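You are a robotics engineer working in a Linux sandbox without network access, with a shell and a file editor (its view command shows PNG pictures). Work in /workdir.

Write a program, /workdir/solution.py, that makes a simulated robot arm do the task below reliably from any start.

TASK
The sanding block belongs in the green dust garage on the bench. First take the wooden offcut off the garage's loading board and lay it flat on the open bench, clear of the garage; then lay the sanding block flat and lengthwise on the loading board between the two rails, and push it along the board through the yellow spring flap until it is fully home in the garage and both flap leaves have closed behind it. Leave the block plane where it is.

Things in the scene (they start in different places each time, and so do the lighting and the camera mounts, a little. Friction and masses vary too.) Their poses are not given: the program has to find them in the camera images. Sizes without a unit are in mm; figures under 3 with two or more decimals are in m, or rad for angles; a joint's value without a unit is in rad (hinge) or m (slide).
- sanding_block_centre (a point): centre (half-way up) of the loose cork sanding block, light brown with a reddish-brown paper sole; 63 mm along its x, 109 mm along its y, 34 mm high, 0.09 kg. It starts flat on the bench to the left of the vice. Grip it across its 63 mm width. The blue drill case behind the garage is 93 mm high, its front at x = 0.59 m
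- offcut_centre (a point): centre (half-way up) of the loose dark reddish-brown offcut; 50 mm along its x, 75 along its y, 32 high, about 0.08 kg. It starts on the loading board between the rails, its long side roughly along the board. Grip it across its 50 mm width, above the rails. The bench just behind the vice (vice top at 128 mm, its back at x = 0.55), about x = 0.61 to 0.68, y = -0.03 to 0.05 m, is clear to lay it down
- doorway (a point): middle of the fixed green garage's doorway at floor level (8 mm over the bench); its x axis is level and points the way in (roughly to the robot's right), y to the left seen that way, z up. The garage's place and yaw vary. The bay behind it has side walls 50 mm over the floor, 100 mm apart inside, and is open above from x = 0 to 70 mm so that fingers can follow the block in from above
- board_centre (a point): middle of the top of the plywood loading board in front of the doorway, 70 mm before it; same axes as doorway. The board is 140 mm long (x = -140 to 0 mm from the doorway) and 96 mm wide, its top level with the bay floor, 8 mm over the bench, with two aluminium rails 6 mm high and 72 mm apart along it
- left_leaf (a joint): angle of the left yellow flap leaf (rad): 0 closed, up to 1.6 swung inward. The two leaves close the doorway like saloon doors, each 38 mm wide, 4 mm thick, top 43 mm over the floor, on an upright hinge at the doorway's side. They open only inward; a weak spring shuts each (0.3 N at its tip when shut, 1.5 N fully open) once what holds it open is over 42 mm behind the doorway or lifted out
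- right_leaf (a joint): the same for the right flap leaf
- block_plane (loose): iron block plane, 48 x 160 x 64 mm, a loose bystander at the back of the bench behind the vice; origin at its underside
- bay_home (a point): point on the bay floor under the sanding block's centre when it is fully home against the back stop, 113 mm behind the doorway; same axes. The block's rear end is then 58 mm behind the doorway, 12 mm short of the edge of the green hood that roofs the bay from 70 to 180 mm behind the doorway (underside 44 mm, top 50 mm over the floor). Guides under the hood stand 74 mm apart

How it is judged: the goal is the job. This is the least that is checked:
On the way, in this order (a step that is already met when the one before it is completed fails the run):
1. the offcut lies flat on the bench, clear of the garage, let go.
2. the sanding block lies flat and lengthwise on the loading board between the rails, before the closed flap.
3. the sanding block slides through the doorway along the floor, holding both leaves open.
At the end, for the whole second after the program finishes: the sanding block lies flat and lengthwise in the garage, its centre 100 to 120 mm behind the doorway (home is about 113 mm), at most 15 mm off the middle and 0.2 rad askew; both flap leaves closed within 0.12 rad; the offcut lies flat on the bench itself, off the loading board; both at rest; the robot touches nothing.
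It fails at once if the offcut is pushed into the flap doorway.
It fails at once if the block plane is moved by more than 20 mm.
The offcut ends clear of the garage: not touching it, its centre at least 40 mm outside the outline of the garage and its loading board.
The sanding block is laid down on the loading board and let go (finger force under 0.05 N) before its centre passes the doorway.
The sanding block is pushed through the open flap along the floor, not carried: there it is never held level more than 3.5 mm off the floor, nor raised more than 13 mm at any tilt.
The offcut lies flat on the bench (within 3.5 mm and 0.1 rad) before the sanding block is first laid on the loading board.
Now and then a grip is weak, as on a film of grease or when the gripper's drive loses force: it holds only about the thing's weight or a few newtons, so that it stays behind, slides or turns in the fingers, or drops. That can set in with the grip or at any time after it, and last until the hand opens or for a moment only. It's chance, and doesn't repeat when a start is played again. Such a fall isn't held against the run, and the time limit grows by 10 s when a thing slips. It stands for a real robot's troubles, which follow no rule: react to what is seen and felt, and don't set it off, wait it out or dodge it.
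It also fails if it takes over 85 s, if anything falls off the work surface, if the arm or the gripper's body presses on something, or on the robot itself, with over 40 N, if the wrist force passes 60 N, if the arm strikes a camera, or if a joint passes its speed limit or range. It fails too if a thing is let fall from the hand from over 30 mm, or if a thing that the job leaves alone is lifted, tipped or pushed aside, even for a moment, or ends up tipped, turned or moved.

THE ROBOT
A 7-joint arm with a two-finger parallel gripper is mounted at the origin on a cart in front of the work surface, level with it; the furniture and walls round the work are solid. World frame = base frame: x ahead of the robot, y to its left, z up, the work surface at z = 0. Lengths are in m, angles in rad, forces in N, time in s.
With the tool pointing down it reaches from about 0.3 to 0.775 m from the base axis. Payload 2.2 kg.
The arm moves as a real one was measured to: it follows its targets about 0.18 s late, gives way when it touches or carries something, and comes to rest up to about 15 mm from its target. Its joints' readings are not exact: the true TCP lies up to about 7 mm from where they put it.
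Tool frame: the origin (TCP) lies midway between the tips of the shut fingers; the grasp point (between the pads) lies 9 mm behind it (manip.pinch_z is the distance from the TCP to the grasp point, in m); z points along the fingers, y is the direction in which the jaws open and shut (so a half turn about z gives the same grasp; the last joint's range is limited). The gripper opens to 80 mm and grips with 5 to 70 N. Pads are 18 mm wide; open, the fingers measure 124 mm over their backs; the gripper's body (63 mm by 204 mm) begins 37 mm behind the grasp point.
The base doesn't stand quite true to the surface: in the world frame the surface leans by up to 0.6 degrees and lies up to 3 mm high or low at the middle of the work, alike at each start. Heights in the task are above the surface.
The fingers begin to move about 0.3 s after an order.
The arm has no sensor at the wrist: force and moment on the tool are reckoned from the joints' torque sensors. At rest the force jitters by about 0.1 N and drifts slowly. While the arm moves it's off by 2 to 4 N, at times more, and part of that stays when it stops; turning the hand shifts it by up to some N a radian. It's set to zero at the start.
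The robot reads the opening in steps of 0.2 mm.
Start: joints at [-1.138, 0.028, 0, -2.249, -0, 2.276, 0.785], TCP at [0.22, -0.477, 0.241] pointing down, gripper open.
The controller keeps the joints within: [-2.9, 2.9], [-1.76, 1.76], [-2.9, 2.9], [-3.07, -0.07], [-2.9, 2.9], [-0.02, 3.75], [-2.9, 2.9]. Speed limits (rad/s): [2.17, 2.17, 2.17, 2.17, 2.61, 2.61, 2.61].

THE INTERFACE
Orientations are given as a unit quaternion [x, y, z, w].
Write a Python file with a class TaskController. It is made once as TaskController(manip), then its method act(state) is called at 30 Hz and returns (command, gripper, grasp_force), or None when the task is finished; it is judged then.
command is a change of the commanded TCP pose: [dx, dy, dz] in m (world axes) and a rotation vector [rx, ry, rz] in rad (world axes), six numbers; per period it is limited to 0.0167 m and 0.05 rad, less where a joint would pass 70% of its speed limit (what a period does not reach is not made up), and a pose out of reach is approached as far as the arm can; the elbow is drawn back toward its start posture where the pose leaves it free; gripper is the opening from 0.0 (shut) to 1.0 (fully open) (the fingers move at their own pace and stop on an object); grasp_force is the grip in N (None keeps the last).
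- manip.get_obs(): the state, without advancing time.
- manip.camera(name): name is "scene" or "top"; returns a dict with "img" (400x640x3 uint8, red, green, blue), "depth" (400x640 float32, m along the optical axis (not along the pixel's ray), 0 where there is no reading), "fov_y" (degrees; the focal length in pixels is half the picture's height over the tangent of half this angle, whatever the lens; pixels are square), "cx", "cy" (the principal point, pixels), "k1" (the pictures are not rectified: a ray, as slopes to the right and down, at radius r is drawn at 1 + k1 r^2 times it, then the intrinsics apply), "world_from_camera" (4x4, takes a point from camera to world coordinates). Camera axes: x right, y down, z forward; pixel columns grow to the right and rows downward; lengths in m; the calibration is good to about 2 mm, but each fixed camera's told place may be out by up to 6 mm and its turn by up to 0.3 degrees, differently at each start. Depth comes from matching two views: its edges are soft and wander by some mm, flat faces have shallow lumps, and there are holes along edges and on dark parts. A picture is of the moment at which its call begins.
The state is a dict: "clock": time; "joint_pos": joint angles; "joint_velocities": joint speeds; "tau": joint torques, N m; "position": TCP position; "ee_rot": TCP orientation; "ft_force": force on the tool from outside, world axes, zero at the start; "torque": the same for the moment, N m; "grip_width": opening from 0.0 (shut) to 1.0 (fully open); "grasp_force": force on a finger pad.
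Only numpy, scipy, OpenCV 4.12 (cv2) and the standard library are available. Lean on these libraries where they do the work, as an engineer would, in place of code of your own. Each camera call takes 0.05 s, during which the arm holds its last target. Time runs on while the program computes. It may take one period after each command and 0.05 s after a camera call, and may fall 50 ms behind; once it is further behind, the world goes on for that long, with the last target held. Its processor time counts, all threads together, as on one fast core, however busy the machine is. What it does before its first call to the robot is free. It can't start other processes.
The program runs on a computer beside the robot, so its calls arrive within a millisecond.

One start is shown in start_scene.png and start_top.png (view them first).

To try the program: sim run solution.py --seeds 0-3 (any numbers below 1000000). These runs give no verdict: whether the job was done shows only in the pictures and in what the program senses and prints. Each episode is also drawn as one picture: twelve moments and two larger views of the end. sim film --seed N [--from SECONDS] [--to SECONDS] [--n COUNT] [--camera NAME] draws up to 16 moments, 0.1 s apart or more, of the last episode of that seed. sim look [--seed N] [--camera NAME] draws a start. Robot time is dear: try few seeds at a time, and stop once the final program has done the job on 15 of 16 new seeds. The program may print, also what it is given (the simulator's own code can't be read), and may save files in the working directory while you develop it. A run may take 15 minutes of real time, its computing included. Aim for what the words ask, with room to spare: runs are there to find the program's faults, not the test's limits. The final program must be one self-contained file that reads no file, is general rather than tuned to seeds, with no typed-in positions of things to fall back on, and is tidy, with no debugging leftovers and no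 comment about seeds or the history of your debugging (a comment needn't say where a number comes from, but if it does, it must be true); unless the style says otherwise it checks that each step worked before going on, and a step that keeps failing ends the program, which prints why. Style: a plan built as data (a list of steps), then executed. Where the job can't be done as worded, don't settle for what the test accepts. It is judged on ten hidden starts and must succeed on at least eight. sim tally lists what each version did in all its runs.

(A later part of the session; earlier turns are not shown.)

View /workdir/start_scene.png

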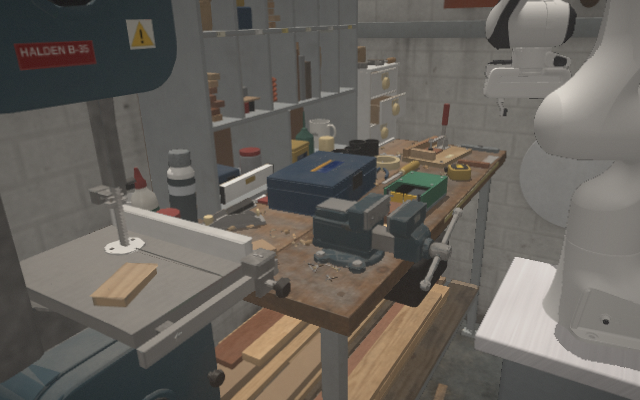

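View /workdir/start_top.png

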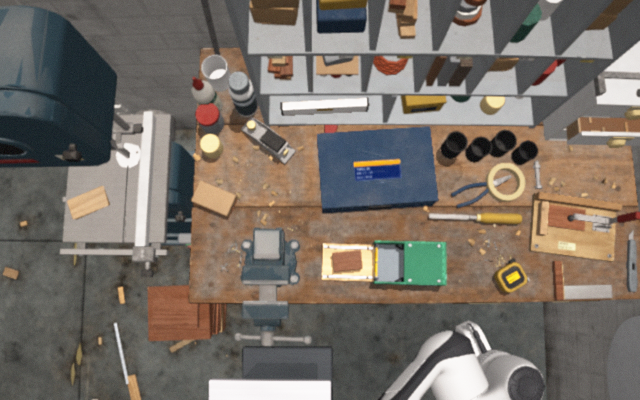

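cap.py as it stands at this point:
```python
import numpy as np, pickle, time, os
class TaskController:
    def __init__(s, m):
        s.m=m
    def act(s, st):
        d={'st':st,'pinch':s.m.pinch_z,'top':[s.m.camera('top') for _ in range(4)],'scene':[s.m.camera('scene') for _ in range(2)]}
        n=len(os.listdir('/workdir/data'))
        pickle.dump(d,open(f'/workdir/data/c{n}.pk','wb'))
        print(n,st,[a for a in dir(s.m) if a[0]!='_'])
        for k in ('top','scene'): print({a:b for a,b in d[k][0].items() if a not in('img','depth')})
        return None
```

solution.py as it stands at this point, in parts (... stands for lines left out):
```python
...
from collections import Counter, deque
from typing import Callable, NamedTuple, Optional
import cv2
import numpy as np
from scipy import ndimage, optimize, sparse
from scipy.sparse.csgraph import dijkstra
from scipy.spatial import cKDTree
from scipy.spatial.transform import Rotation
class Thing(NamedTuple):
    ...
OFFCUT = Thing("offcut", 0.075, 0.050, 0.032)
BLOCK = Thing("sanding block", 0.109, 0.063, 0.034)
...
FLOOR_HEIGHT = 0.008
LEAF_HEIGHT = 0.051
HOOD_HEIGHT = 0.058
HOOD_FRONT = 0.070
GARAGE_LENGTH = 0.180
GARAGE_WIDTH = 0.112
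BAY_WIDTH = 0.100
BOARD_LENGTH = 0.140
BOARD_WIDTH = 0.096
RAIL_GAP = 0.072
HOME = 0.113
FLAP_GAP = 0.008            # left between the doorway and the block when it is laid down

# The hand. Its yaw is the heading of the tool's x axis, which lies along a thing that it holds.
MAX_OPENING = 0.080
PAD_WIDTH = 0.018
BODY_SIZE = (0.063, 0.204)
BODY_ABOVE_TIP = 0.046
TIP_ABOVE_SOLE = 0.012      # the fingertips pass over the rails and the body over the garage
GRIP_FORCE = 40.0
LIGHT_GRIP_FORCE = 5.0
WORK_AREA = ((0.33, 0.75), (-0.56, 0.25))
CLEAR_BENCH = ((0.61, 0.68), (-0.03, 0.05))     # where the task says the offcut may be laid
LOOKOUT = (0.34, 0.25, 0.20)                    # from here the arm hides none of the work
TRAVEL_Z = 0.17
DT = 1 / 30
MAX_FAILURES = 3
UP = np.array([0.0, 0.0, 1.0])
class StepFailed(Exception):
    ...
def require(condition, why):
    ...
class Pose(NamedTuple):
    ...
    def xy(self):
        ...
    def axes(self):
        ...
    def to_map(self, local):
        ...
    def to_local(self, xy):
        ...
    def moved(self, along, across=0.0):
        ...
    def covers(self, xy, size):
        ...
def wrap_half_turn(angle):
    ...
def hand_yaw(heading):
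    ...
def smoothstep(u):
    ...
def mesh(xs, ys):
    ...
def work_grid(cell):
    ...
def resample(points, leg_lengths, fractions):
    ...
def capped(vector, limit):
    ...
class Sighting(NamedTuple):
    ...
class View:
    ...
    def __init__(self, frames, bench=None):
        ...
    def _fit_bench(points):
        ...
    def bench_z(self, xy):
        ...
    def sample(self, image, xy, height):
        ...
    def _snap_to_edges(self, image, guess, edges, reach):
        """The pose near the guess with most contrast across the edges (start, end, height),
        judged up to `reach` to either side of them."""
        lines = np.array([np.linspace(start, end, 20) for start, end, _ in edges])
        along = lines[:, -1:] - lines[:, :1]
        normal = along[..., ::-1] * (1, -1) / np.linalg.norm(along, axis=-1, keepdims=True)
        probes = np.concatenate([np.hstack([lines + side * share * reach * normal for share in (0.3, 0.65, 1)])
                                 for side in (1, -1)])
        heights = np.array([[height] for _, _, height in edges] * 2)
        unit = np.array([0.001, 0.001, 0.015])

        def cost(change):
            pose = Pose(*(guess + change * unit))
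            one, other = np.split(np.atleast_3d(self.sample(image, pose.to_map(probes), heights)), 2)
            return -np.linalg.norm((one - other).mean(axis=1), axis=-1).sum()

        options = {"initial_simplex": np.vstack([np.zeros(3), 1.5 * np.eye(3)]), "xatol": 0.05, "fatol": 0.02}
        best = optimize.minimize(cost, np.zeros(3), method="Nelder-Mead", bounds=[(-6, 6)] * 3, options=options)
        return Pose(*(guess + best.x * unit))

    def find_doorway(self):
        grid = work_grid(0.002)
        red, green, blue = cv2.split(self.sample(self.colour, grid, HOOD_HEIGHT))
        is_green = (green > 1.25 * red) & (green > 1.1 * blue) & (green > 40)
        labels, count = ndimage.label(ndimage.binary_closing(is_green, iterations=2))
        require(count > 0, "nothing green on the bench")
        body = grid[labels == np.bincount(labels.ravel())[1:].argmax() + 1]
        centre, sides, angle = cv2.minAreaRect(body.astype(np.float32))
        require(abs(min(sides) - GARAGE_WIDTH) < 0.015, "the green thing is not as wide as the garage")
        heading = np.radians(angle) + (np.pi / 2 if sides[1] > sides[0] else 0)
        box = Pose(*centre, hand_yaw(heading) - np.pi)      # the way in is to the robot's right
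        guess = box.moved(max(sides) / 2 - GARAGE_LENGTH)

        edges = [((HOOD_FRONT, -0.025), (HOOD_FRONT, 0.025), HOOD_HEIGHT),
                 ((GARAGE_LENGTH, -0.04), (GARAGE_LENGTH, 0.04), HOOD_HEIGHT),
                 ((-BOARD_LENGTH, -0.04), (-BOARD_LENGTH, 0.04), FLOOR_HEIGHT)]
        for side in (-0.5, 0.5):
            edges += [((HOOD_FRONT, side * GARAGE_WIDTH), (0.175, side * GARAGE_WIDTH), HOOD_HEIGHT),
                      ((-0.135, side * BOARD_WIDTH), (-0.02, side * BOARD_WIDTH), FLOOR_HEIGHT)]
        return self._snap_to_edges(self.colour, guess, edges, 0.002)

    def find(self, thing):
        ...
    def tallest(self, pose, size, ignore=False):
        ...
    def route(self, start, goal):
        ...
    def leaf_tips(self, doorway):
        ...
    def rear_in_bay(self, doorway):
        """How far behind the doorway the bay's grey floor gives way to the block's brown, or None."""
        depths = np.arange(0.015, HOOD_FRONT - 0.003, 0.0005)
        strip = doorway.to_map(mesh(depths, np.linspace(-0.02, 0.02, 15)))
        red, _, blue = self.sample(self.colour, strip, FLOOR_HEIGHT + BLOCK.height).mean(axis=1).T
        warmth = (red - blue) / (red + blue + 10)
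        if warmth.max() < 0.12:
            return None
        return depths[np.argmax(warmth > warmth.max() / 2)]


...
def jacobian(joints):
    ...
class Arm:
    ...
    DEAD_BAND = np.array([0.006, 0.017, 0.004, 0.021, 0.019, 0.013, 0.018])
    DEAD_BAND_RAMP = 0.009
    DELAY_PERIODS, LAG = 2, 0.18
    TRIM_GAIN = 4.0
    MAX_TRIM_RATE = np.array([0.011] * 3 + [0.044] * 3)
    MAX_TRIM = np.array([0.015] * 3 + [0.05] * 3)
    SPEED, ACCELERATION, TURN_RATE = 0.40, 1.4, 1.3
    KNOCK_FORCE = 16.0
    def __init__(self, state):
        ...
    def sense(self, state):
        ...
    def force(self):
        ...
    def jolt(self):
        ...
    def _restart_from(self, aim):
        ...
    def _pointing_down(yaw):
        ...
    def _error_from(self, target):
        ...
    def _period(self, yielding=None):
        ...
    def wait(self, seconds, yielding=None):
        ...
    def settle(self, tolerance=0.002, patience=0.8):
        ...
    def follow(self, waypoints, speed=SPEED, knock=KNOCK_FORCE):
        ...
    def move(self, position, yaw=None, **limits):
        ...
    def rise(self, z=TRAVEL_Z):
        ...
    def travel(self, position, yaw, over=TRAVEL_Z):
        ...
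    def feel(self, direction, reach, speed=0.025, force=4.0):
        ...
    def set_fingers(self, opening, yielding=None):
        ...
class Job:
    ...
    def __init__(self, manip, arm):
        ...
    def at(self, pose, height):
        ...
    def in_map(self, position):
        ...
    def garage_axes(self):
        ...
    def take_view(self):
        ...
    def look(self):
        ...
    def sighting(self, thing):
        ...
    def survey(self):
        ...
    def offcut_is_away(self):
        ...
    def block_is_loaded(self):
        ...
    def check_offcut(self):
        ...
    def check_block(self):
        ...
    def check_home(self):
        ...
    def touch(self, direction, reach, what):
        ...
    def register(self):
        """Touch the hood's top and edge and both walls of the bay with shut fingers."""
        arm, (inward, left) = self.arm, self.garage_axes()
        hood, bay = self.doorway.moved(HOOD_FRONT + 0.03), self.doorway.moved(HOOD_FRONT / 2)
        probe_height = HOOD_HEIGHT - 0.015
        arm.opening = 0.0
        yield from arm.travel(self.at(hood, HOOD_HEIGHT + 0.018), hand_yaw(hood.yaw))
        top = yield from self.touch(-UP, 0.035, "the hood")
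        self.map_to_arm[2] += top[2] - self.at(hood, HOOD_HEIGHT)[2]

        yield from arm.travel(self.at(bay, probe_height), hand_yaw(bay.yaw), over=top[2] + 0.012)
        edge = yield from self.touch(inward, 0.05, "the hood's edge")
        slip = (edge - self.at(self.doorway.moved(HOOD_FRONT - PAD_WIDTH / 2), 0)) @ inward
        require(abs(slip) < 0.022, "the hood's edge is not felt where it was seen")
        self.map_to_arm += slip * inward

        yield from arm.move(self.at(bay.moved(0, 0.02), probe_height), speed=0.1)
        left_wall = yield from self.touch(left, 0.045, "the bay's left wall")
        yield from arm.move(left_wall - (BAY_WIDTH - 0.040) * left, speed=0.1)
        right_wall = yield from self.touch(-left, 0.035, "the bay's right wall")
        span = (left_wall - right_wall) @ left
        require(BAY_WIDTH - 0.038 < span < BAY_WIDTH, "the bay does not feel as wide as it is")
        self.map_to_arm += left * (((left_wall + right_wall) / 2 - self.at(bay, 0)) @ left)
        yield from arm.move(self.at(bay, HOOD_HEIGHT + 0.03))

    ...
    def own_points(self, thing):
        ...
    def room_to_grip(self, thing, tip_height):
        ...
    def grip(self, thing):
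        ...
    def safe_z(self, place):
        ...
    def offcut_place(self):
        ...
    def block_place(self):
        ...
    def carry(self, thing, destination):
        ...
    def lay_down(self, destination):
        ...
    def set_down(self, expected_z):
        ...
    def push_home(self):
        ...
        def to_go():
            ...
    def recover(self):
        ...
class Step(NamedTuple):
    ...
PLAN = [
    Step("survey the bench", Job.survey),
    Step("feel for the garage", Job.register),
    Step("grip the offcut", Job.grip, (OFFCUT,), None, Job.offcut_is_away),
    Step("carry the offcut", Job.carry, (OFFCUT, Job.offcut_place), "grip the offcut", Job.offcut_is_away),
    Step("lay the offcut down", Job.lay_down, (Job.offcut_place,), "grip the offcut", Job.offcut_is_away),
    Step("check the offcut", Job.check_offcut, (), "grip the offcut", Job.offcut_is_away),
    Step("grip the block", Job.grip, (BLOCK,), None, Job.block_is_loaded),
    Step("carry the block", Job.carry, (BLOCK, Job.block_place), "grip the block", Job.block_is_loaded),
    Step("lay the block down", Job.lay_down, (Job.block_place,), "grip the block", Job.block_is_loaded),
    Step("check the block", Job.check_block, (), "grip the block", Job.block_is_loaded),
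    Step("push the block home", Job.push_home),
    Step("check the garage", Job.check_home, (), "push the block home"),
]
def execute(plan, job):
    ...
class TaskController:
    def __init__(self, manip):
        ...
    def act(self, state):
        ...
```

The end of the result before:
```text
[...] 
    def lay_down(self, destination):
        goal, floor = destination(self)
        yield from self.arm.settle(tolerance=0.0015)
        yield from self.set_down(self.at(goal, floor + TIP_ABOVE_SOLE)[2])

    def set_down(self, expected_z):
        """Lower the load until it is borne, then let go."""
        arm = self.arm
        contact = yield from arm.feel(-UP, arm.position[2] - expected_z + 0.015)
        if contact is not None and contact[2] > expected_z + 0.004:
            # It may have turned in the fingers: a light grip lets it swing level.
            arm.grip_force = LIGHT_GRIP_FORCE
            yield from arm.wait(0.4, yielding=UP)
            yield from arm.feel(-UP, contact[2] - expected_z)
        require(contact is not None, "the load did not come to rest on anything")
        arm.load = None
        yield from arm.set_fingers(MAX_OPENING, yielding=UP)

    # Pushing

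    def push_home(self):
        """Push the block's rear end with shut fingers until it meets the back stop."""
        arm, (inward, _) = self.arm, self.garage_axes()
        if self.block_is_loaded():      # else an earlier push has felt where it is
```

```bash
cd /workdir; python3 - <<'E'
s=open('solution.py').read()
a="""        if warmth.max() < 0.12:
            return None"""
assert a in s
s=s.replace(a,"""        warmth -= np.median(warmth)
        if warmth.max() < 0.1:
            return None""")
s=s.replace("        slip = (edge","        miss = (edge").replace("abs(slip)","abs(miss)").replace("+= slip * inward","+= miss * inward")
open('solution.py','w').write(s)
E
sim run solution.py --seeds 100-107
```

```text
seed 100: ran (57.01 s, 1.57 s of it while the program computed)
  peaks (forces smoothed over 0.04 s; joint_speed as a share of its limit): {'wrist_N': 12.11, 'joint_speed': 0.48}
  printed:
    Done: the block is home and the flap is shut.
seed 101: ran (58.05 s, 1.9 s of it while the program computed)
  peaks (forces smoothed over 0.04 s; joint_speed as a share of its limit): {'wrist_N': 10.14, 'joint_speed': 0.5}
  printed:
    'check the block' failed: the block does not lie flat between the rails
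    Done: the block is home and the flap is shut.
seed 102: ran (56.53 s, 1.88 s of it while the program computed)
  peaks (forces smoothed over 0.04 s; joint_speed as a share of its limit): {'wrist_N': 9.62, 'joint_speed': 0.5}
  printed:
    'check the block' failed: the block does not lie flat between the rails
    Done: the block is home and the flap is shut.
seed 103: ran (57.67 s, 1.57 s of it while the program computed)
  peaks (forces smoothed over 0.04 s; joint_speed as a share of its limit): {'wrist_N': 10.93, 'joint_speed': 0.5}
  printed:
    Done: the block is home and the flap is shut.
seed 104: ran (56.38 s, 1.58 s of it while the program computed)
  peaks (forces smoothed over 0.04 s; joint_speed as a share of its limit): {'wrist_N': 9.85, 'joint_speed': 0.47}
  printed:
    Done: the block is home and the flap is shut.
seed 105: ran (56.34 s, 1.61 s of it while the program computed)
  peaks (forces smoothed over 0.04 s; joint_speed as a share of its limit): {'wrist_N': 9.62, 'joint_speed': 0.47}
  printed:
    Done: the block is home and the flap is shut.
seed 106: ran (57.19 s, 1.56 s of it while the program computed)
  peaks (forces smoothed over 0.04 s; joint_speed as a share of its limit): {'wrist_N': 9.28, 'joint_speed': 0.48}
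  printed:
    Done: the block is home and the flap is shut.
seed 107: ran (56.37 s, 1.57 s of it while the program computed)
  peaks (forces smoothed over 0.04 s; joint_speed as a share of its limit): {'wrist_N': 10.77, 'joint_speed': 0.48}
  printed:
    Done: the block is home and the flap is shut.
seed 100 drawn, picture: /workdir/pics/film_32_100.png
seed 101 drawn, picture: /workdir/pics/film_32_101.png
seed 102 drawn, picture: /workdir/pics/film_32_102.png
seed 103 drawn, picture: /workdir/pics/film_32_103.png
seed 104 drawn, picture: /workdir/pics/film_32_104.png
seed 105 drawn, picture: /workdir/pics/film_32_105.png
seed 106 drawn, picture: /workdir/pics/film_32_106.png
seed 107 drawn, picture: /workdir/pics/film_32_107.png
8 run
```

```bash
cd /workdir; cat solution.py tail.py > dev.py; sim run dev.py --seeds 101-102 | grep -v -e survey -e 'see offcut'
```

```text
seed 101: ran (58.09 s, 1.88 s of it while the program computed)
  peaks (forces smoothed over 0.04 s; joint_speed as a share of its limit): {'wrist_N': 11.43, 'joint_speed': 0.5}
  printed:
       see sanding block [646.8 152. ] 1.703 sole -0.2 tilt 0.012
       feel 6.2 [-0. -0. -1.] hit [ 462.  -399.3   60.1] F [-2.8 -5.9  6.6]
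       feel 9.5 [ 0. -1.  0.] hit [ 460.8 -363.3   44.2] F [-0.6 -1.7 -0.4]
       feel 11.2 [1. 0. 0.] hit [ 495.1 -335.7   43. ] F [-3.3 -6.2 -1.1]
       feel 13.3 [-1. -0. -0.] hit [ 427.4 -336.2   43.2] F [ 7.6 -5.2 -4.8]
    13.8 feel for the garage ok w 0.5 f 0.0 err [-2.4 -6.9 -0.9] m2a [ 0.5 -3.7  2. ] [  460.   -298.6 -1550.4]
    17.2 grip the offcut ok w 49.5 f 39.9 err [ 1.5 -1.1  0.6] off 0.0
    20.9 carry the offcut ok w 49.5 f 39.9 err [-0.7 -3.6 16.1]
       setdown exp z 10.8 err [1.8 0.2 1.1]
       feel 22.9 [-0. -0. -1.] hit [647.    6.4  12.8] F [-4.9 -2.7  4.2]
    23.5 lay the offcut down ok w 78.8 f 0.0 err [ 0.5 -0.3 -0.1]
       see sanding block [646.7 152.1] 1.697 sole -0.1 tilt 0.018 loc [-446.7  195.8] skew 0.106
    27.4 check the offcut ok w 80.0 f 0.0 err [ 0.3 -2.7  0.6]
    32.0 grip the block ok w 62.6 f 39.9 err [1.6 0.5 1.6] off 0.0
    35.5 carry the block ok w 62.6 f 39.9 err [ 0.3 11.3 20.5]
       setdown exp z 21.0 err [ 0.9  3.3 -0.5]
       feel 37.6 [-0. -0. -1.] hit [ 460.2 -240.2   21.6] F [ 0.5 -4.5  3.8]
    38.1 lay the block down ok w 78.8 f 0.0 err [-0.5 -0.5 -0.4]
       see sanding block [ 461.9 -250.1] 1.591 sole 7.3 tilt 0.038 loc [-48.4   2.9] skew -0.000
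    'check the block' failed: the block does not lie flat between the rails
       see sanding block [ 459.9 -236.6] 1.602 sole 8.4 tilt 0.013 loc [-62.    1.2] skew 0.011
       feel 50.6 [ 0. -1.  0.] none [ 458.1 -332.9   22.3] F [ 0.1 -4.6  0.4]
       feel 52.1 [ 0. -1.  0.] hit [ 458.1 -352.2   22.9] F [-2.3  2.7  5.7]
    52.2 push the block home ok w 0.5 f 0.6 err [-0.4 -2.4  0.1] rear 58.9
       rear 0.054000000000000034 [0. 0.]
    56.5 check the garage ok w 0.5 f 0.0 err [-0.1 -2.8  0.6]
    Done: the block is home and the flap is shut.
    tag 460_299
    jumps [(6.1, 19), (51.5, 14), (52.2, 12), (51.6, 12)]
seed 102: ran (55.84 s, 1.51 s of it while the program computed)
  peaks (forces smoothed over 0.04 s; joint_speed as a share of its limit): {'wrist_N': 12.14, 'joint_speed': 0.5}
  printed:
       see sanding block [657. 157.] 1.456 sole -0.6 tilt 0.048
       feel 5.7 [-0. -0. -1.] hit [ 437.6 -377.8   60. ] F [-0.6  0.8  5.4]
       feel 9.0 [-0. -1.  0.] hit [ 438.2 -346.2   44.1] F [-1.1  4.9  2. ]
       feel 10.4 [ 1. -0.  0.] hit [ 469.4 -322.    43.4] F [-3.2  0.3  0.9]
       feel 12.3 [-1.  0. -0.] hit [ 401.8 -317.7   42.6] F [ 6.2 -0.9 -3.7]
    12.8 feel for the garage ok w 0.5 f 0.0 err [-3.1 -8.6 -0.7] m2a [-4.6 -7.9  1.6] [  441.8  -277.2 -1618.1]
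    16.1 grip the offcut ok w 49.5 f 39.9 err [ 1.6 -1.1  0.1] off 0.0
    19.7 carry the offcut ok w 49.5 f 39.9 err [-0.4 -3.9 19.3]
       setdown exp z 12.6 err [0.9 0.2 0.6]
       feel 21.6 [-0. -0. -1.] hit [641.1   2.3  13.7] F [-0.5  0.3  3.5]
    22.3 lay the offcut down ok w 78.8 f 0.0 err [-0.1 -0.2 -0.4]
       see sanding block [656.7 157. ] 1.449 sole -0.2 tilt 0.044 loc [-443.9  194.2] skew -0.075
    26.2 check the offcut ok w 80.0 f 0.0 err [ 0.2 -2.9  0.6]
    30.7 grip the block ok w 62.6 f 39.9 err [1.2 0.5 1.5] off 0.0
    34.3 carry the block ok w 62.6 f 39.9 err [ 0.7 10.3 22.4]
       setdown exp z 21.6 err [ 1.1  2.4 -0.1]
       feel 36.3 [-0. -0. -1.] hit [ 440.9 -223.2   23.8] F [0.9 1.7 5.3]
    36.9 lay the block down ok w 78.8 f 0.0 err [-0.2 -0.3 -0.3]
       see sanding block [ 446.9 -221. ] 1.534 sole 8.0 tilt 0.060 loc [-56.3   2.5] skew 0.011
    40.7 check the block ok w 80.0 f 0.0 err [ 0.  -3.8  0.7]
       feel 48.3 [-0. -1.  0.] none [ 435.6 -316.2   23.4] F [1.4 2.9 1.2]
       feel 49.9 [-0. -1.  0.] hit [ 434.1 -334.9   23.5] F [-0.1 10.1  2.7]
    50.0 push the block home ok w 0.5 f 0.5 err [-0.6 -2.3 -0.1] rear 58.9
       rear 0.055500000000000035 [0. 0.]
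    54.3 check the garage ok w 0.5 f 0.0 err [-0.1 -2.9  0.7]
    Done: the block is home and the flap is shut.
    tag 442_277
    jumps [(50.1, 13), (5.9, 11), (50.0, 11), (5.8, 10)]
seed 101 drawn, picture: /workdir/pics/film_34_101.png
seed 102 drawn, picture: /workdir/pics/film_34_102.png
2 run
```

```bash
cd /workdir; sim run cap.py --seeds 101-102 >/dev/null; sim run cap.py --seeds 10-15 > /dev/null; python3 - <<'E'
s=open('solution.py').read()
a=s.index("        unit = np.array([0.001"); b=s.index("    def find_doorway")
s=s[:a]+'''        unit = np.array([0.001, 0.001, 0.015])

        def changed(change):
            along, across, turn = change * unit
            return guess.moved(along, across)._replace(yaw=guess.yaw + turn)

        def cost(change):
            values = self.sample(image, changed(change).to_map(probes), heights)
            one, other = np.split(np.atleast_3d(values), 2)
            return -np.linalg.norm((one - other).mean(axis=1), axis=-1).sum()

        # The guess is least sure lengthwise, where blurred depth joins a thing to the flap.
        start = min((np.array([along, 0.0, 0.0]) for along in range(-16, 17, 2)), key=cost)
        options = {"initial_simplex": start + 1.5 * np.eye(4, 3), "xatol": 0.05, "fatol": 0.02}
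        bounds = optimize.Bounds(start - 6, start + 6)
        return changed(optimize.minimize(cost, start, method="Nelder-Mead", bounds=bounds, options=options).x)

'''+s[b:]
open('solution.py','w').write(s)
E
cat > off3.py <<'E'
from solution import *
import pickle,glob,os
np.set_printoptions(precision=1,suppress=True,linewidth=200)
ims=[]
for f in sorted(glob.glob('data/*.pk')):
    v=View(pickle.load(open(f,'rb'))['top']); d=v.find_doorway(); out=[f,np.array(d)*1e3,v.leaf_tips(d)*1e3]
    for g in glob.glob('logs/*.pk'):
        x,y=map(float,g[5:-3].split('_'))
        if abs(x-d.x*1e3)<1 and abs(y+d.y*1e3)<1:
            v.points=v.points[:len(v.points)//100*100]
            for col,h in pickle.load(open(g,'rb'))[1]:
                v.colour=col.astype('f4'); v.height=h.astype('f4'); v.point_heights=v.sample(v.height,v.points.reshape(-1,100,2),.04).ravel()
                s=v.find(BLOCK)
                if s:
                    l=d.to_local(s.pose.xy)*1e3; out.append(np.r_[l,1e2*wrap_half_turn(s.pose.yaw-d.yaw)])
                    if l[0]>-100:
                        r=np.arange(-.075,.075,.0005); im=v.sample(v.colour,s.pose.to_map(mesh(r,r[50:-50])),.042).transpose(1,0,2)[...,::-1].astype('u1').copy()
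                        cv2.rectangle(im,(150-109,100-63),(150+109,100+63),(255,0,0)); ims.append(im)
    print(*out)
ims+=[ims[0]*0]*(-len(ims)%4); cv2.imwrite('a.png',np.vstack([np.hstack(ims[i:i+4]) for i in range(0,len(ims),4)]))
E
python3 off3.py
```

View /workdir/a.png

```text
data/c0.pk [  432.9  -312.6 -1549.2] [-2.5 -3. ] [-455.9  177.3   -0.9] [-455.8  177.5   -1.1] [-157.1   68.4    9.7] [-157.2   68.4   10. ] [-157.2   68.6    9.3] [-157.1   68.5    9.5]
data/c1.pk [  442.5  -300.1 -1671.5] [-1.  -0.5] [-464.5   28.1  -17.5] [-464.7   28.1  -17.1] [-363.8  107.2   52.2] [-363.7  107.3   52.4] [-363.7  107.3   52.3] [-363.7  107.2   51.9]
data/c10.pk [  426.2  -287.7 -1684.3] [-2.  -2.5] [-464.4  155.2   12.2] [-464.9  156.4   14.6] [-75.9   1.8  -0.7]
data/c11.pk [  437.7  -249.3 -1649. ] [-1.5 -2. ] [-425.8  162.4   11.7] [-425.7  162.1   12.2] [-64.3   1.7   0.9]
data/c12.pk [  458.7  -307.  -1654.9] [-1.5 -3. ] [-475.1   43.9   -6.5] [-474.9   43.9   -7.1] [-65.1  -1.4  -0.5]
data/c13.pk [  459.9  -258.6 -1628.1] [-2.5 -2.5] [-430.   154.1   31.4] [-429.9  154.    32.4] [-62.6   0.   -0.5]
data/c14.pk [  454.1  -292.4 -1480.6] [-4.  -3.5] [-445.   131.8  -44. ] [-445.   131.8  -44.1] [-66.   -4.2  -0.3]
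data/c15.pk [  450.1  -260.3 -1675.2] [-2.5 -1.5] [-431.    51.5   36.1] [-431.3   51.2   39.4] [-66.6   1.8   0.1]
data/c2.pk [  445.7  -321.2 -1533.2] [-0.5 -1.5] [-470.3  223.9   13.1] [-470.3  224.    11.7] [-437.5  207.2    4.1] [-60.    0.2   2.9]
data/c3.pk [  441.6  -246.3 -1460.9] [-2. -2.] [-388.4  163.1   -9.9] [-388.7  163.1   -9.1] [-388.6  163.3   -9.6] [-67.6   2.2   0.5] [-63.4   2.9  -1.2]
data/c4.pk [  447.4  -302.2 -1596.2] [-3. -2.]
data/c5.pk [  452.8  -264.5 -1621.2] [-3.5 -3.5]
data/c6.pk [  452.1  -284.6 -1674.6] [-3. -2.]
data/c7.pk [  451.6  -258.1 -1632.8] [-4.  -3.5]
data/c8.pk [  441.7  -277.1 -1617.9] [-0.5 -0.5] [-444.4  194.4   -7.1] [-444.5  194.1   -8. ] [-63.9   2.3   0.5]
data/c9.pk [  460.   -298.6 -1551.3] [-3. -3.] [-446.9  195.5   10.7] [-446.9  195.6   10.7] [-61.8   1.3   1. ] [-62.    1.2   1.5]
```

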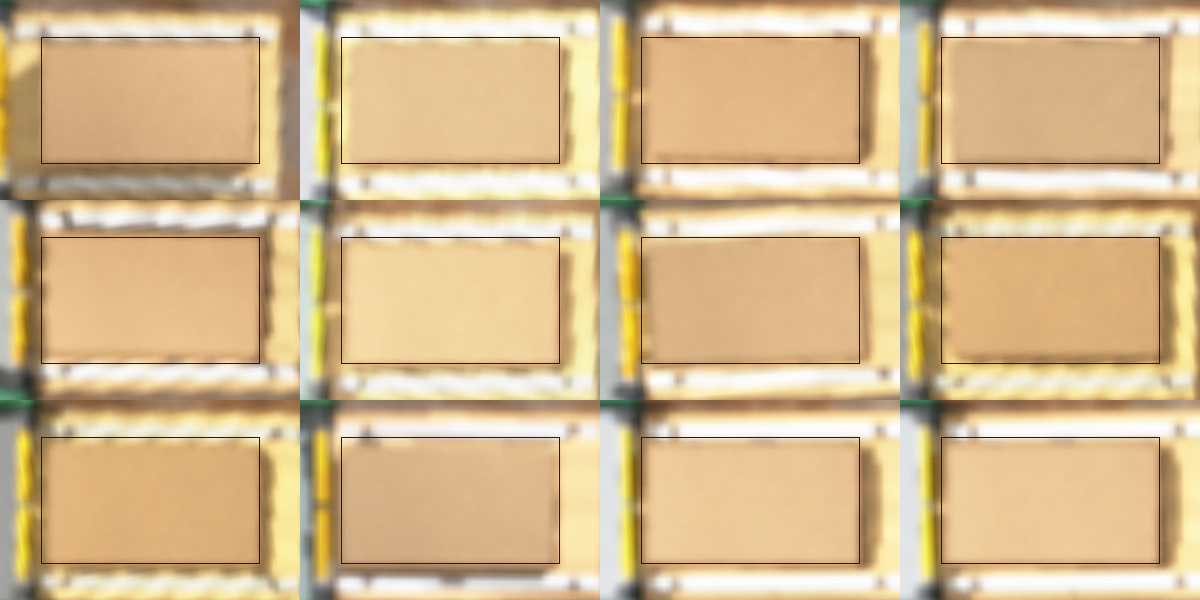

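```bash
cd /workdir; sed -i 's/FLAP_GAP = 0.008/FLAP_GAP = 0.013/' solution.py; sim run solution.py --seeds 200-207 | grep -v -e drawn -e printed
```

```text
seed 200: ran (67.53 s, 2.08 s of it while the program computed)
  peaks (forces smoothed over 0.04 s; joint_speed as a share of its limit): {'wrist_N': 11.56, 'joint_speed': 0.5}
    'carry the offcut' failed: the offcut slipped out of the fingers
    Done: the block is home and the flap is shut.
seed 201: ran (56.02 s, 1.55 s of it while the program computed)
  peaks (forces smoothed over 0.04 s; joint_speed as a share of its limit): {'wrist_N': 9.82, 'joint_speed': 0.48}
    Done: the block is home and the flap is shut.
seed 202: ran (56.28 s, 1.55 s of it while the program computed)
  peaks (forces smoothed over 0.04 s; joint_speed as a share of its limit): {'wrist_N': 10.13, 'joint_speed': 0.48}
    Done: the block is home and the flap is shut.
seed 203: ran (56.75 s, 1.62 s of it while the program computed)
  peaks (forces smoothed over 0.04 s; joint_speed as a share of its limit): {'wrist_N': 10.07, 'joint_speed': 0.47}
    Done: the block is home and the flap is shut.
seed 204: ran (54.87 s, 1.5 s of it while the program computed)
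  peaks (forces smoothed over 0.04 s; joint_speed as a share of its limit): {'wrist_N': 9.89, 'joint_speed': 0.5}
    Done: the block is home and the flap is shut.
seed 205: ran (56.64 s, 1.61 s of it while the program computed)
  peaks (forces smoothed over 0.04 s; joint_speed as a share of its limit): {'wrist_N': 10.39, 'joint_speed': 0.51}
    Done: the block is home and the flap is shut.
seed 206: ran (55.94 s, 1.54 s of it while the program computed)
  peaks (forces smoothed over 0.04 s; joint_speed as a share of its limit): {'wrist_N': 11.4, 'joint_speed': 0.48}
    Done: the block is home and the flap is shut.
seed 207: ran (67.98 s, 2.0 s of it while the program computed)
  peaks (forces smoothed over 0.04 s; joint_speed as a share of its limit): {'wrist_N': 9.2, 'joint_speed': 0.5}
    'carry the offcut' failed: the offcut slipped out of the fingers
    Done: the block is home and the flap is shut.
8 run
```

```bash
cd /workdir; sim run solution.py --seeds 208-215 | grep -v -e drawn -e printed; python3 - <<'E'
import cv2,glob,numpy as np,re
ims=[]
for s in range(200,216):
    f=max(glob.glob(f'pics/film_*_{s}.png'),key=lambda f:int(f.split('_')[1])); im=cv2.imread(f)[770:1010,170:470]
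    im=cv2.resize(im,None,fx=1.6,fy=1.6,interpolation=cv2.INTER_CUBIC); cv2.putText(im,str(s),(5,20),0,.7,(0,255,255),2); ims.append(im)
cv2.imwrite('a.png',np.vstack([np.hstack(ims[i:i+4]) for i in range(0,16,4)]))
E
```

View /workdir/a.png

```text
seed 208: ran (67.3 s, 2.02 s of it while the program computed)
  peaks (forces smoothed over 0.04 s; joint_speed as a share of its limit): {'wrist_N': 9.67, 'joint_speed': 0.5}
    'carry the offcut' failed: the offcut slipped out of the fingers
    Done: the block is home and the flap is shut.
seed 209: ran (55.93 s, 1.59 s of it while the program computed)
  peaks (forces smoothed over 0.04 s; joint_speed as a share of its limit): {'wrist_N': 10.51, 'joint_speed': 0.48}
    Done: the block is home and the flap is shut.
seed 210: ran (56.42 s, 1.58 s of it while the program computed)
  peaks (forces smoothed over 0.04 s; joint_speed as a share of its limit): {'wrist_N': 11.04, 'joint_speed': 0.49}
    Done: the block is home and the flap is shut.
seed 211: ran (56.91 s, 1.57 s of it while the program computed)
  peaks (forces smoothed over 0.04 s; joint_speed as a share of its limit): {'wrist_N': 10.73, 'joint_speed': 0.48}
    Done: the block is home and the flap is shut.
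seed 212: ran (56.74 s, 1.54 s of it while the program computed)
  peaks (forces smoothed over 0.04 s; joint_speed as a share of its limit): {'wrist_N': 10.72, 'joint_speed': 0.48}
    Done: the block is home and the flap is shut.
seed 213: ran (56.73 s, 1.53 s of it while the program computed)
  peaks (forces smoothed over 0.04 s; joint_speed as a share of its limit): {'wrist_N': 10.17, 'joint_speed': 0.5}
    Done: the block is home and the flap is shut.
seed 214: ran (56.83 s, 1.52 s of it while the program computed)
  peaks (forces smoothed over 0.04 s; joint_speed as a share of its limit): {'wrist_N': 11.33, 'joint_speed': 0.51}
    Done: the block is home and the flap is shut.
seed 215: ran (58.43 s, 1.56 s of it while the program computed)
  peaks (forces smoothed over 0.04 s; joint_speed as a share of its limit): {'wrist_N': 10.04, 'joint_speed': 0.49}
    Done: the block is home and the flap is shut.
8 run
```

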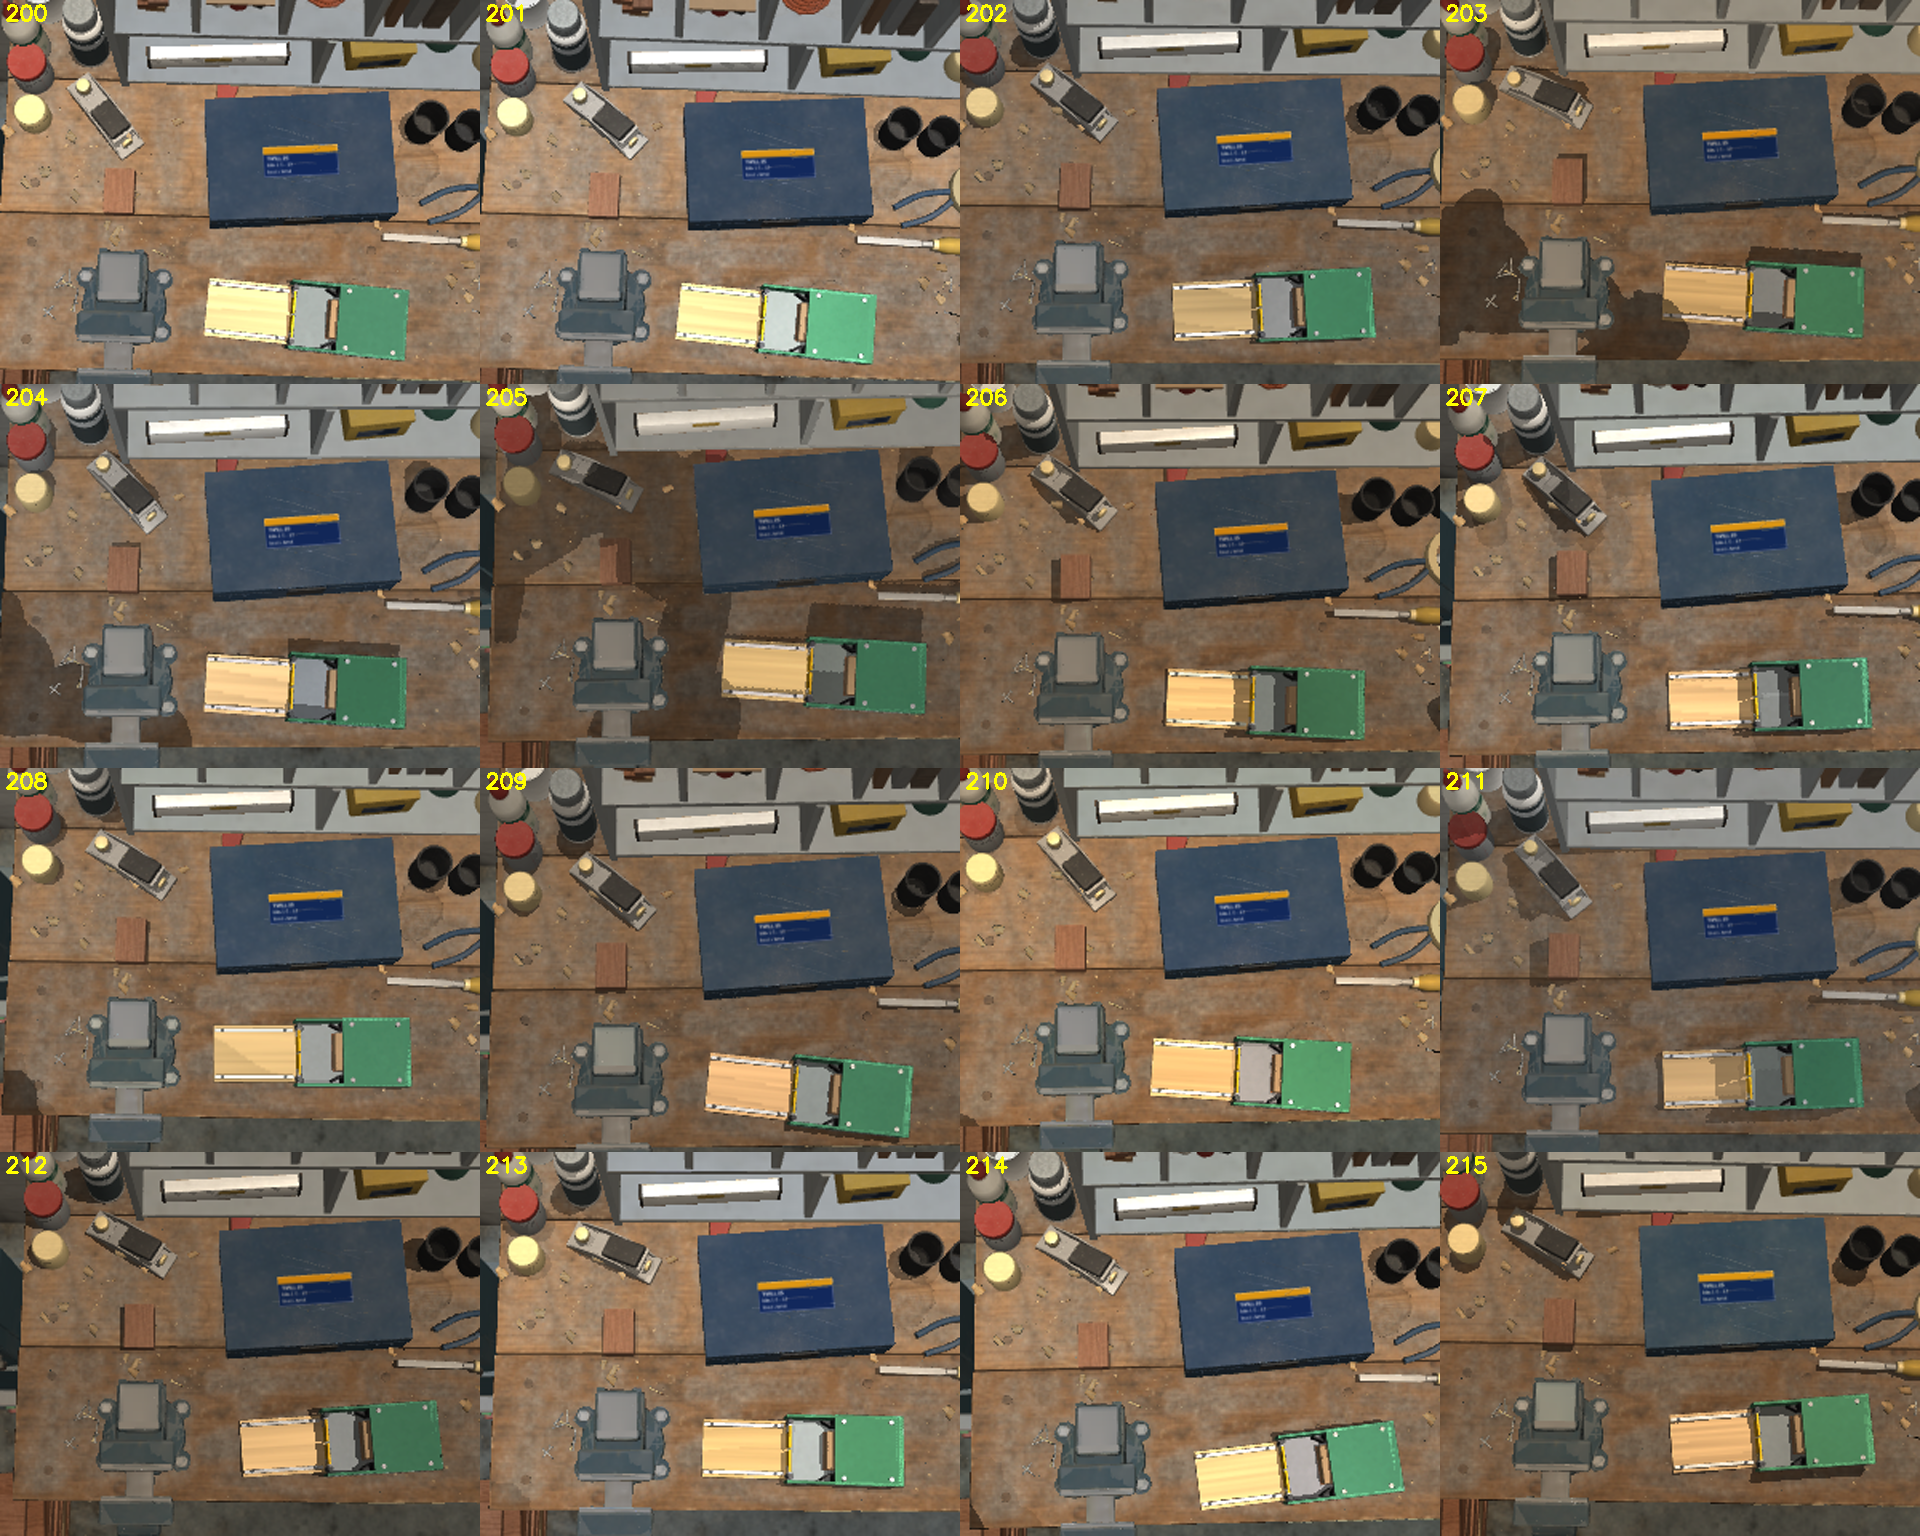

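```bash
cd /workdir; for s in 200 207 208; do sim film --seed $s --from 16 --to 24 --n 8 --camera top; done; sim film --seed 215 --from 45 --to 54 --n 12 --camera scene; sim tally; python3 - <<'E'
import cv2,glob,os,numpy as np
fs=[max(glob.glob(f'pics/part_*_{s}.png'),key=os.path.getmtime) for s in (200,207,208)]
cv2.imwrite('a.png',np.vstack([cv2.imread(f) for f in fs])); os.system('cp %s b.png'%max(glob.glob('pics/part_*_215.png'),key=os.path.getmtime))
E
```

View /workdir/a.png

View /workdir/b.png

```text
picture: /workdir/pics/part_1_200.png
picture: /workdir/pics/part_2_207.png
picture: /workdir/pics/part_3_208.png
picture: /workdir/pics/part_4_215.png
version 1, cap.py: 16 runs, on seeds 0-7,10-15,101-102; peak wrist force 0 N, highest fall 0 mm, largest shift of a thing to be left alone 0 mm
version 2, dyn.py: 1 runs, on seeds 5; peak wrist force 14 N, highest fall 0 mm, largest shift of a thing to be left alone 0 mm
version 3, dev.py: 2 runs, on seeds 0-1; peak wrist force 31 N, highest fall 0 mm, largest shift of a thing to be left alone 0 mm
version 4, dev.py: 3 runs, on seeds 1-3; peak wrist force 12 N, highest fall 0 mm, largest shift of a thing to be left alone 0 mm
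version 5, dev.py: 6 runs, on seeds 10-15; peak wrist force 12 N, highest fall 0 mm, largest shift of a thing to be left alone 0 mm
version 6, devi.py: 4 runs, on seeds 0-3; peak wrist force 14 N, highest fall 70 mm, largest shift of a thing to be left alone 0 mm
version 7, solution.py: 8 runs, on seeds 100-107; peak wrist force 12 N, highest fall 0 mm, largest shift of a thing to be left alone 0 mm
version 8, dev.py: 2 runs, on seeds 101-102; peak wrist force 12 N, highest fall 0 mm, largest shift of a thing to be left alone 0 mm
version 9, solution.py as it stands: 16 runs, on seeds 200-215; peak wrist force 12 N, highest fall 0 mm, largest shift of a thing to be left alone 0 mm
```

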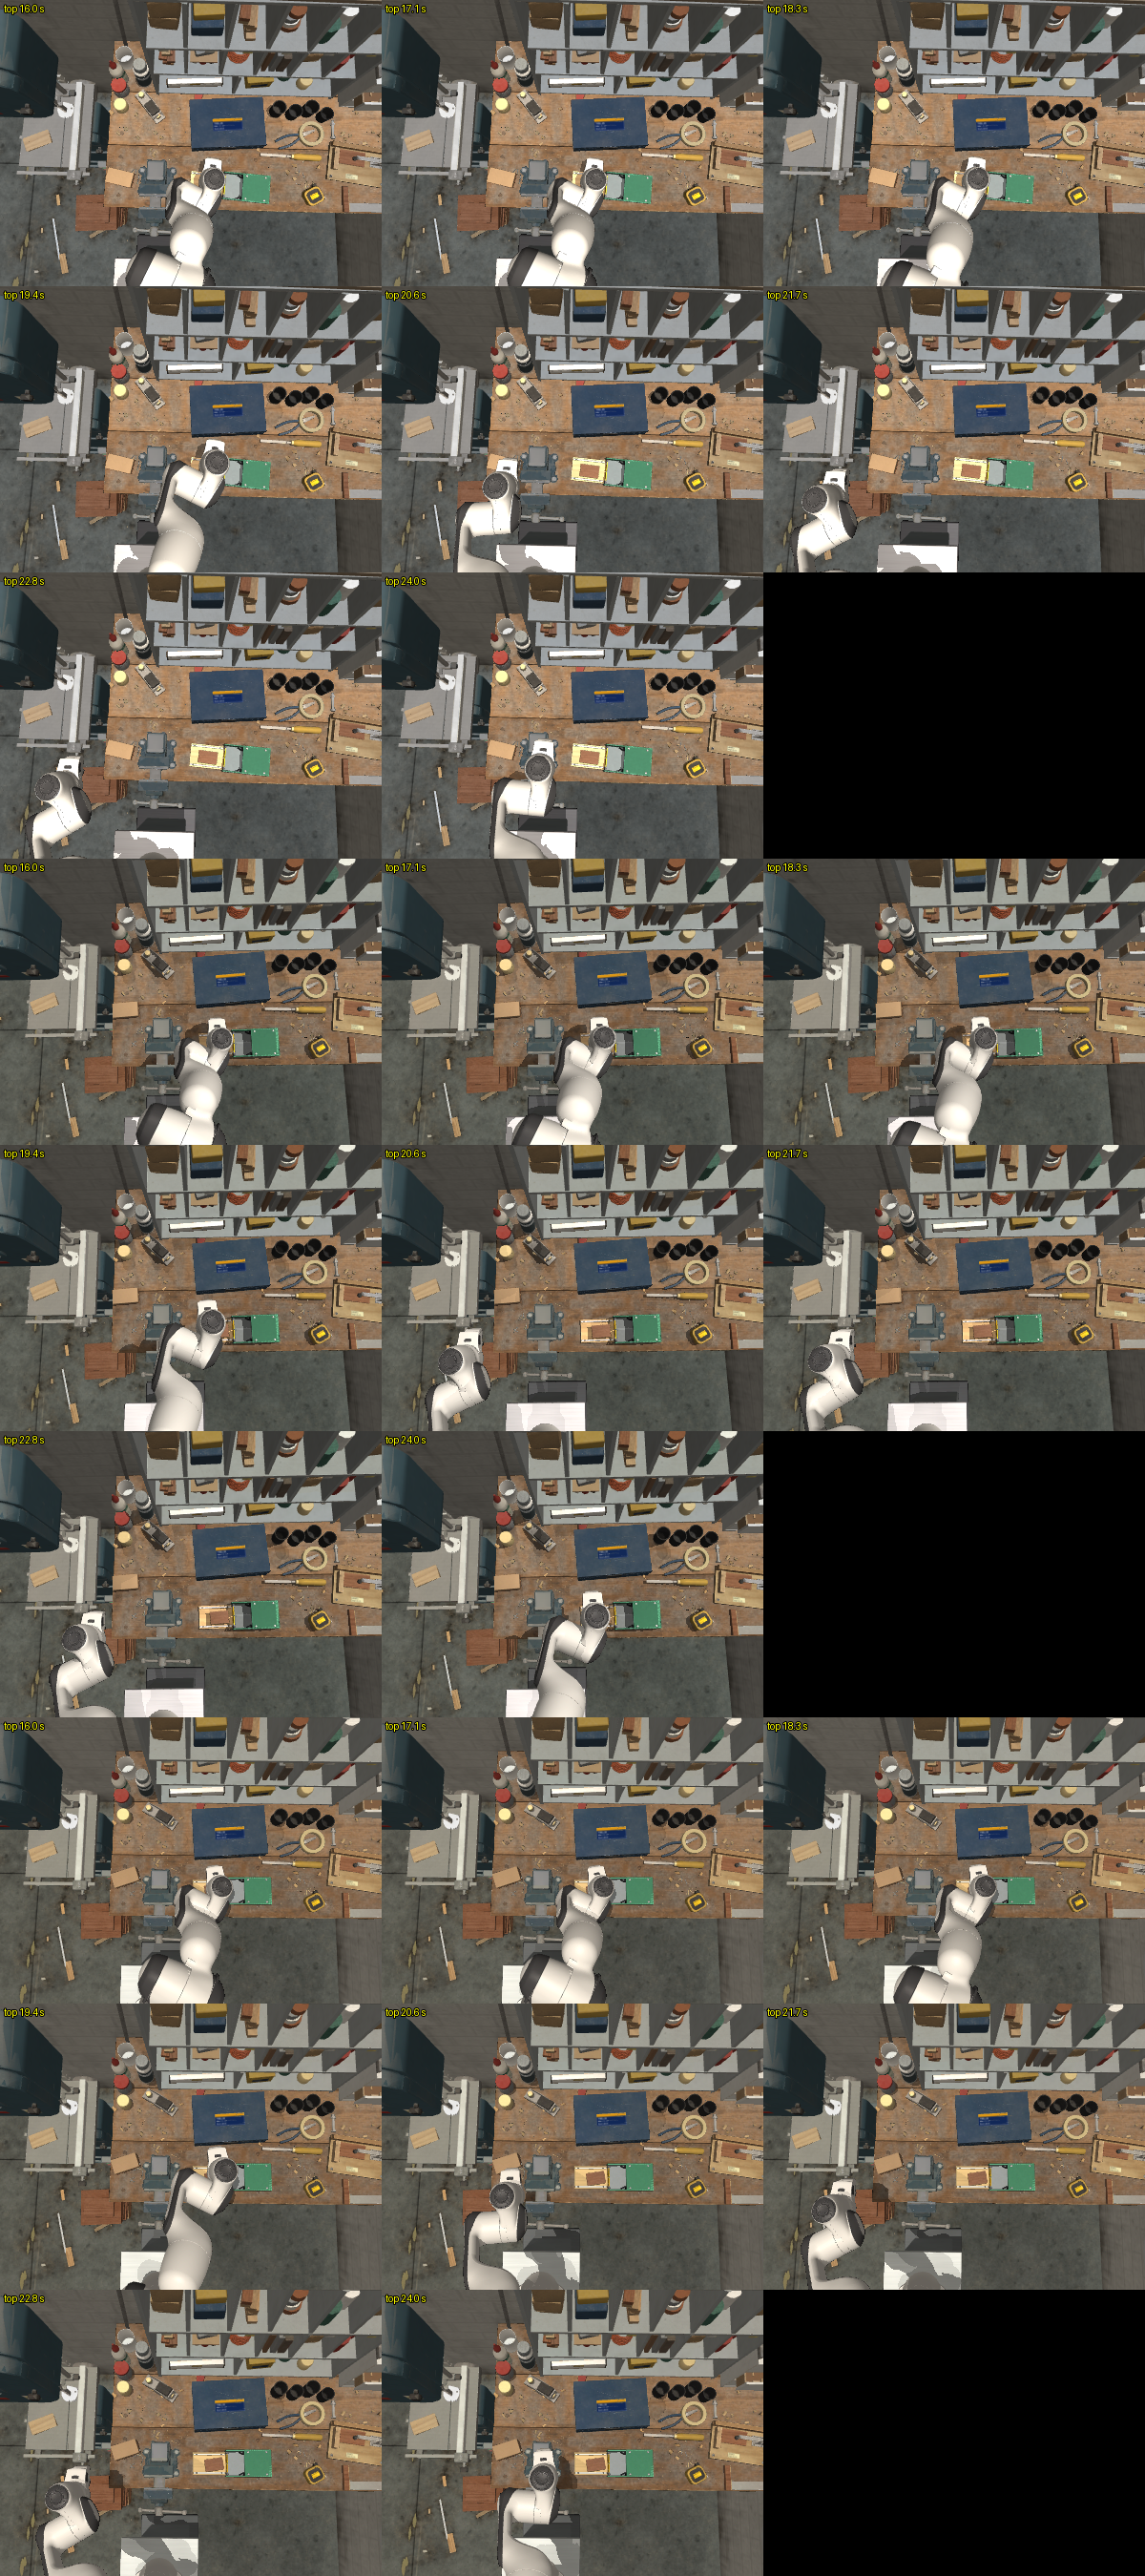

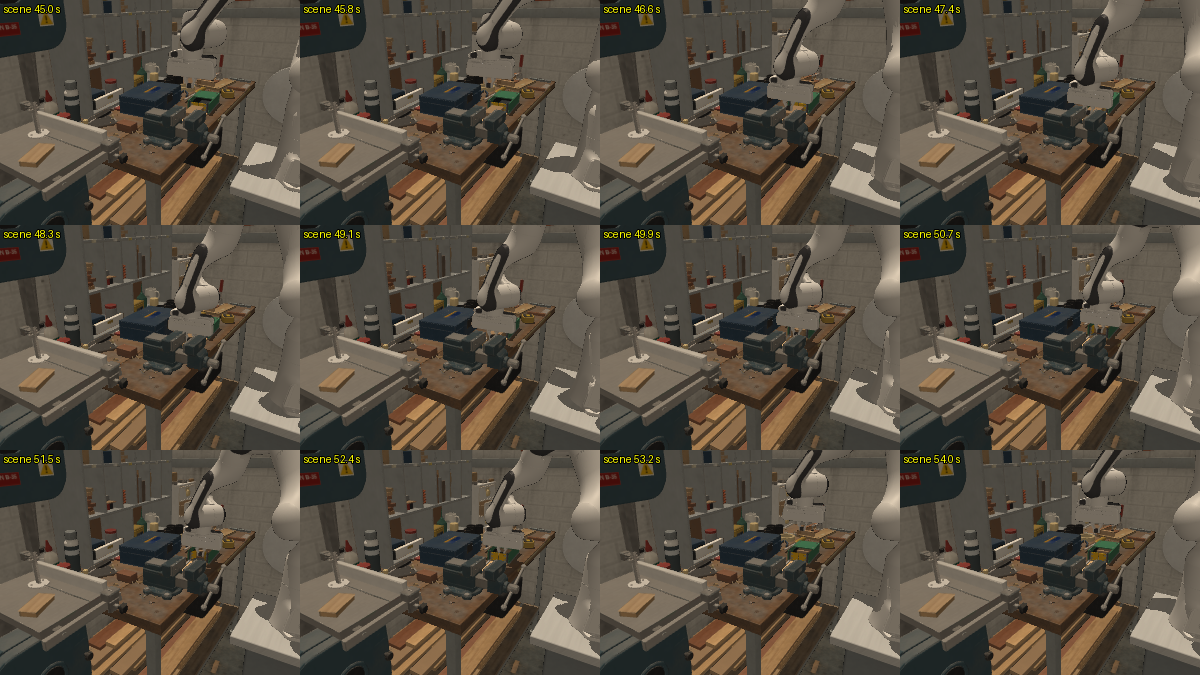

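```bash
cd /workdir; grep -n -i -E 'seed|debug|open\(|pickle|print' solution.py; for n in $(grep -oE '^[A-Z_]+ =|def [a-z_]+' solution.py | sed 's/ =//;s/def //'); do [ $(grep -cw $n solution.py) -lt 2 ] && echo once $n; done; mkdir -p scratch; mv data logs *.npy *.pk a.png b.png $(ls *.py | grep -v solution.py) scratch/; rm -rf __pycache__; ls
```

```text
781:            print(f"'{step.name}' failed: {why}")
787:                print(f"Giving up: {final}")
790:    print("Done: the block is home and the flap is shut.")
once act
pics
scratch
solution.py
start_scene.png
start_top.png
```

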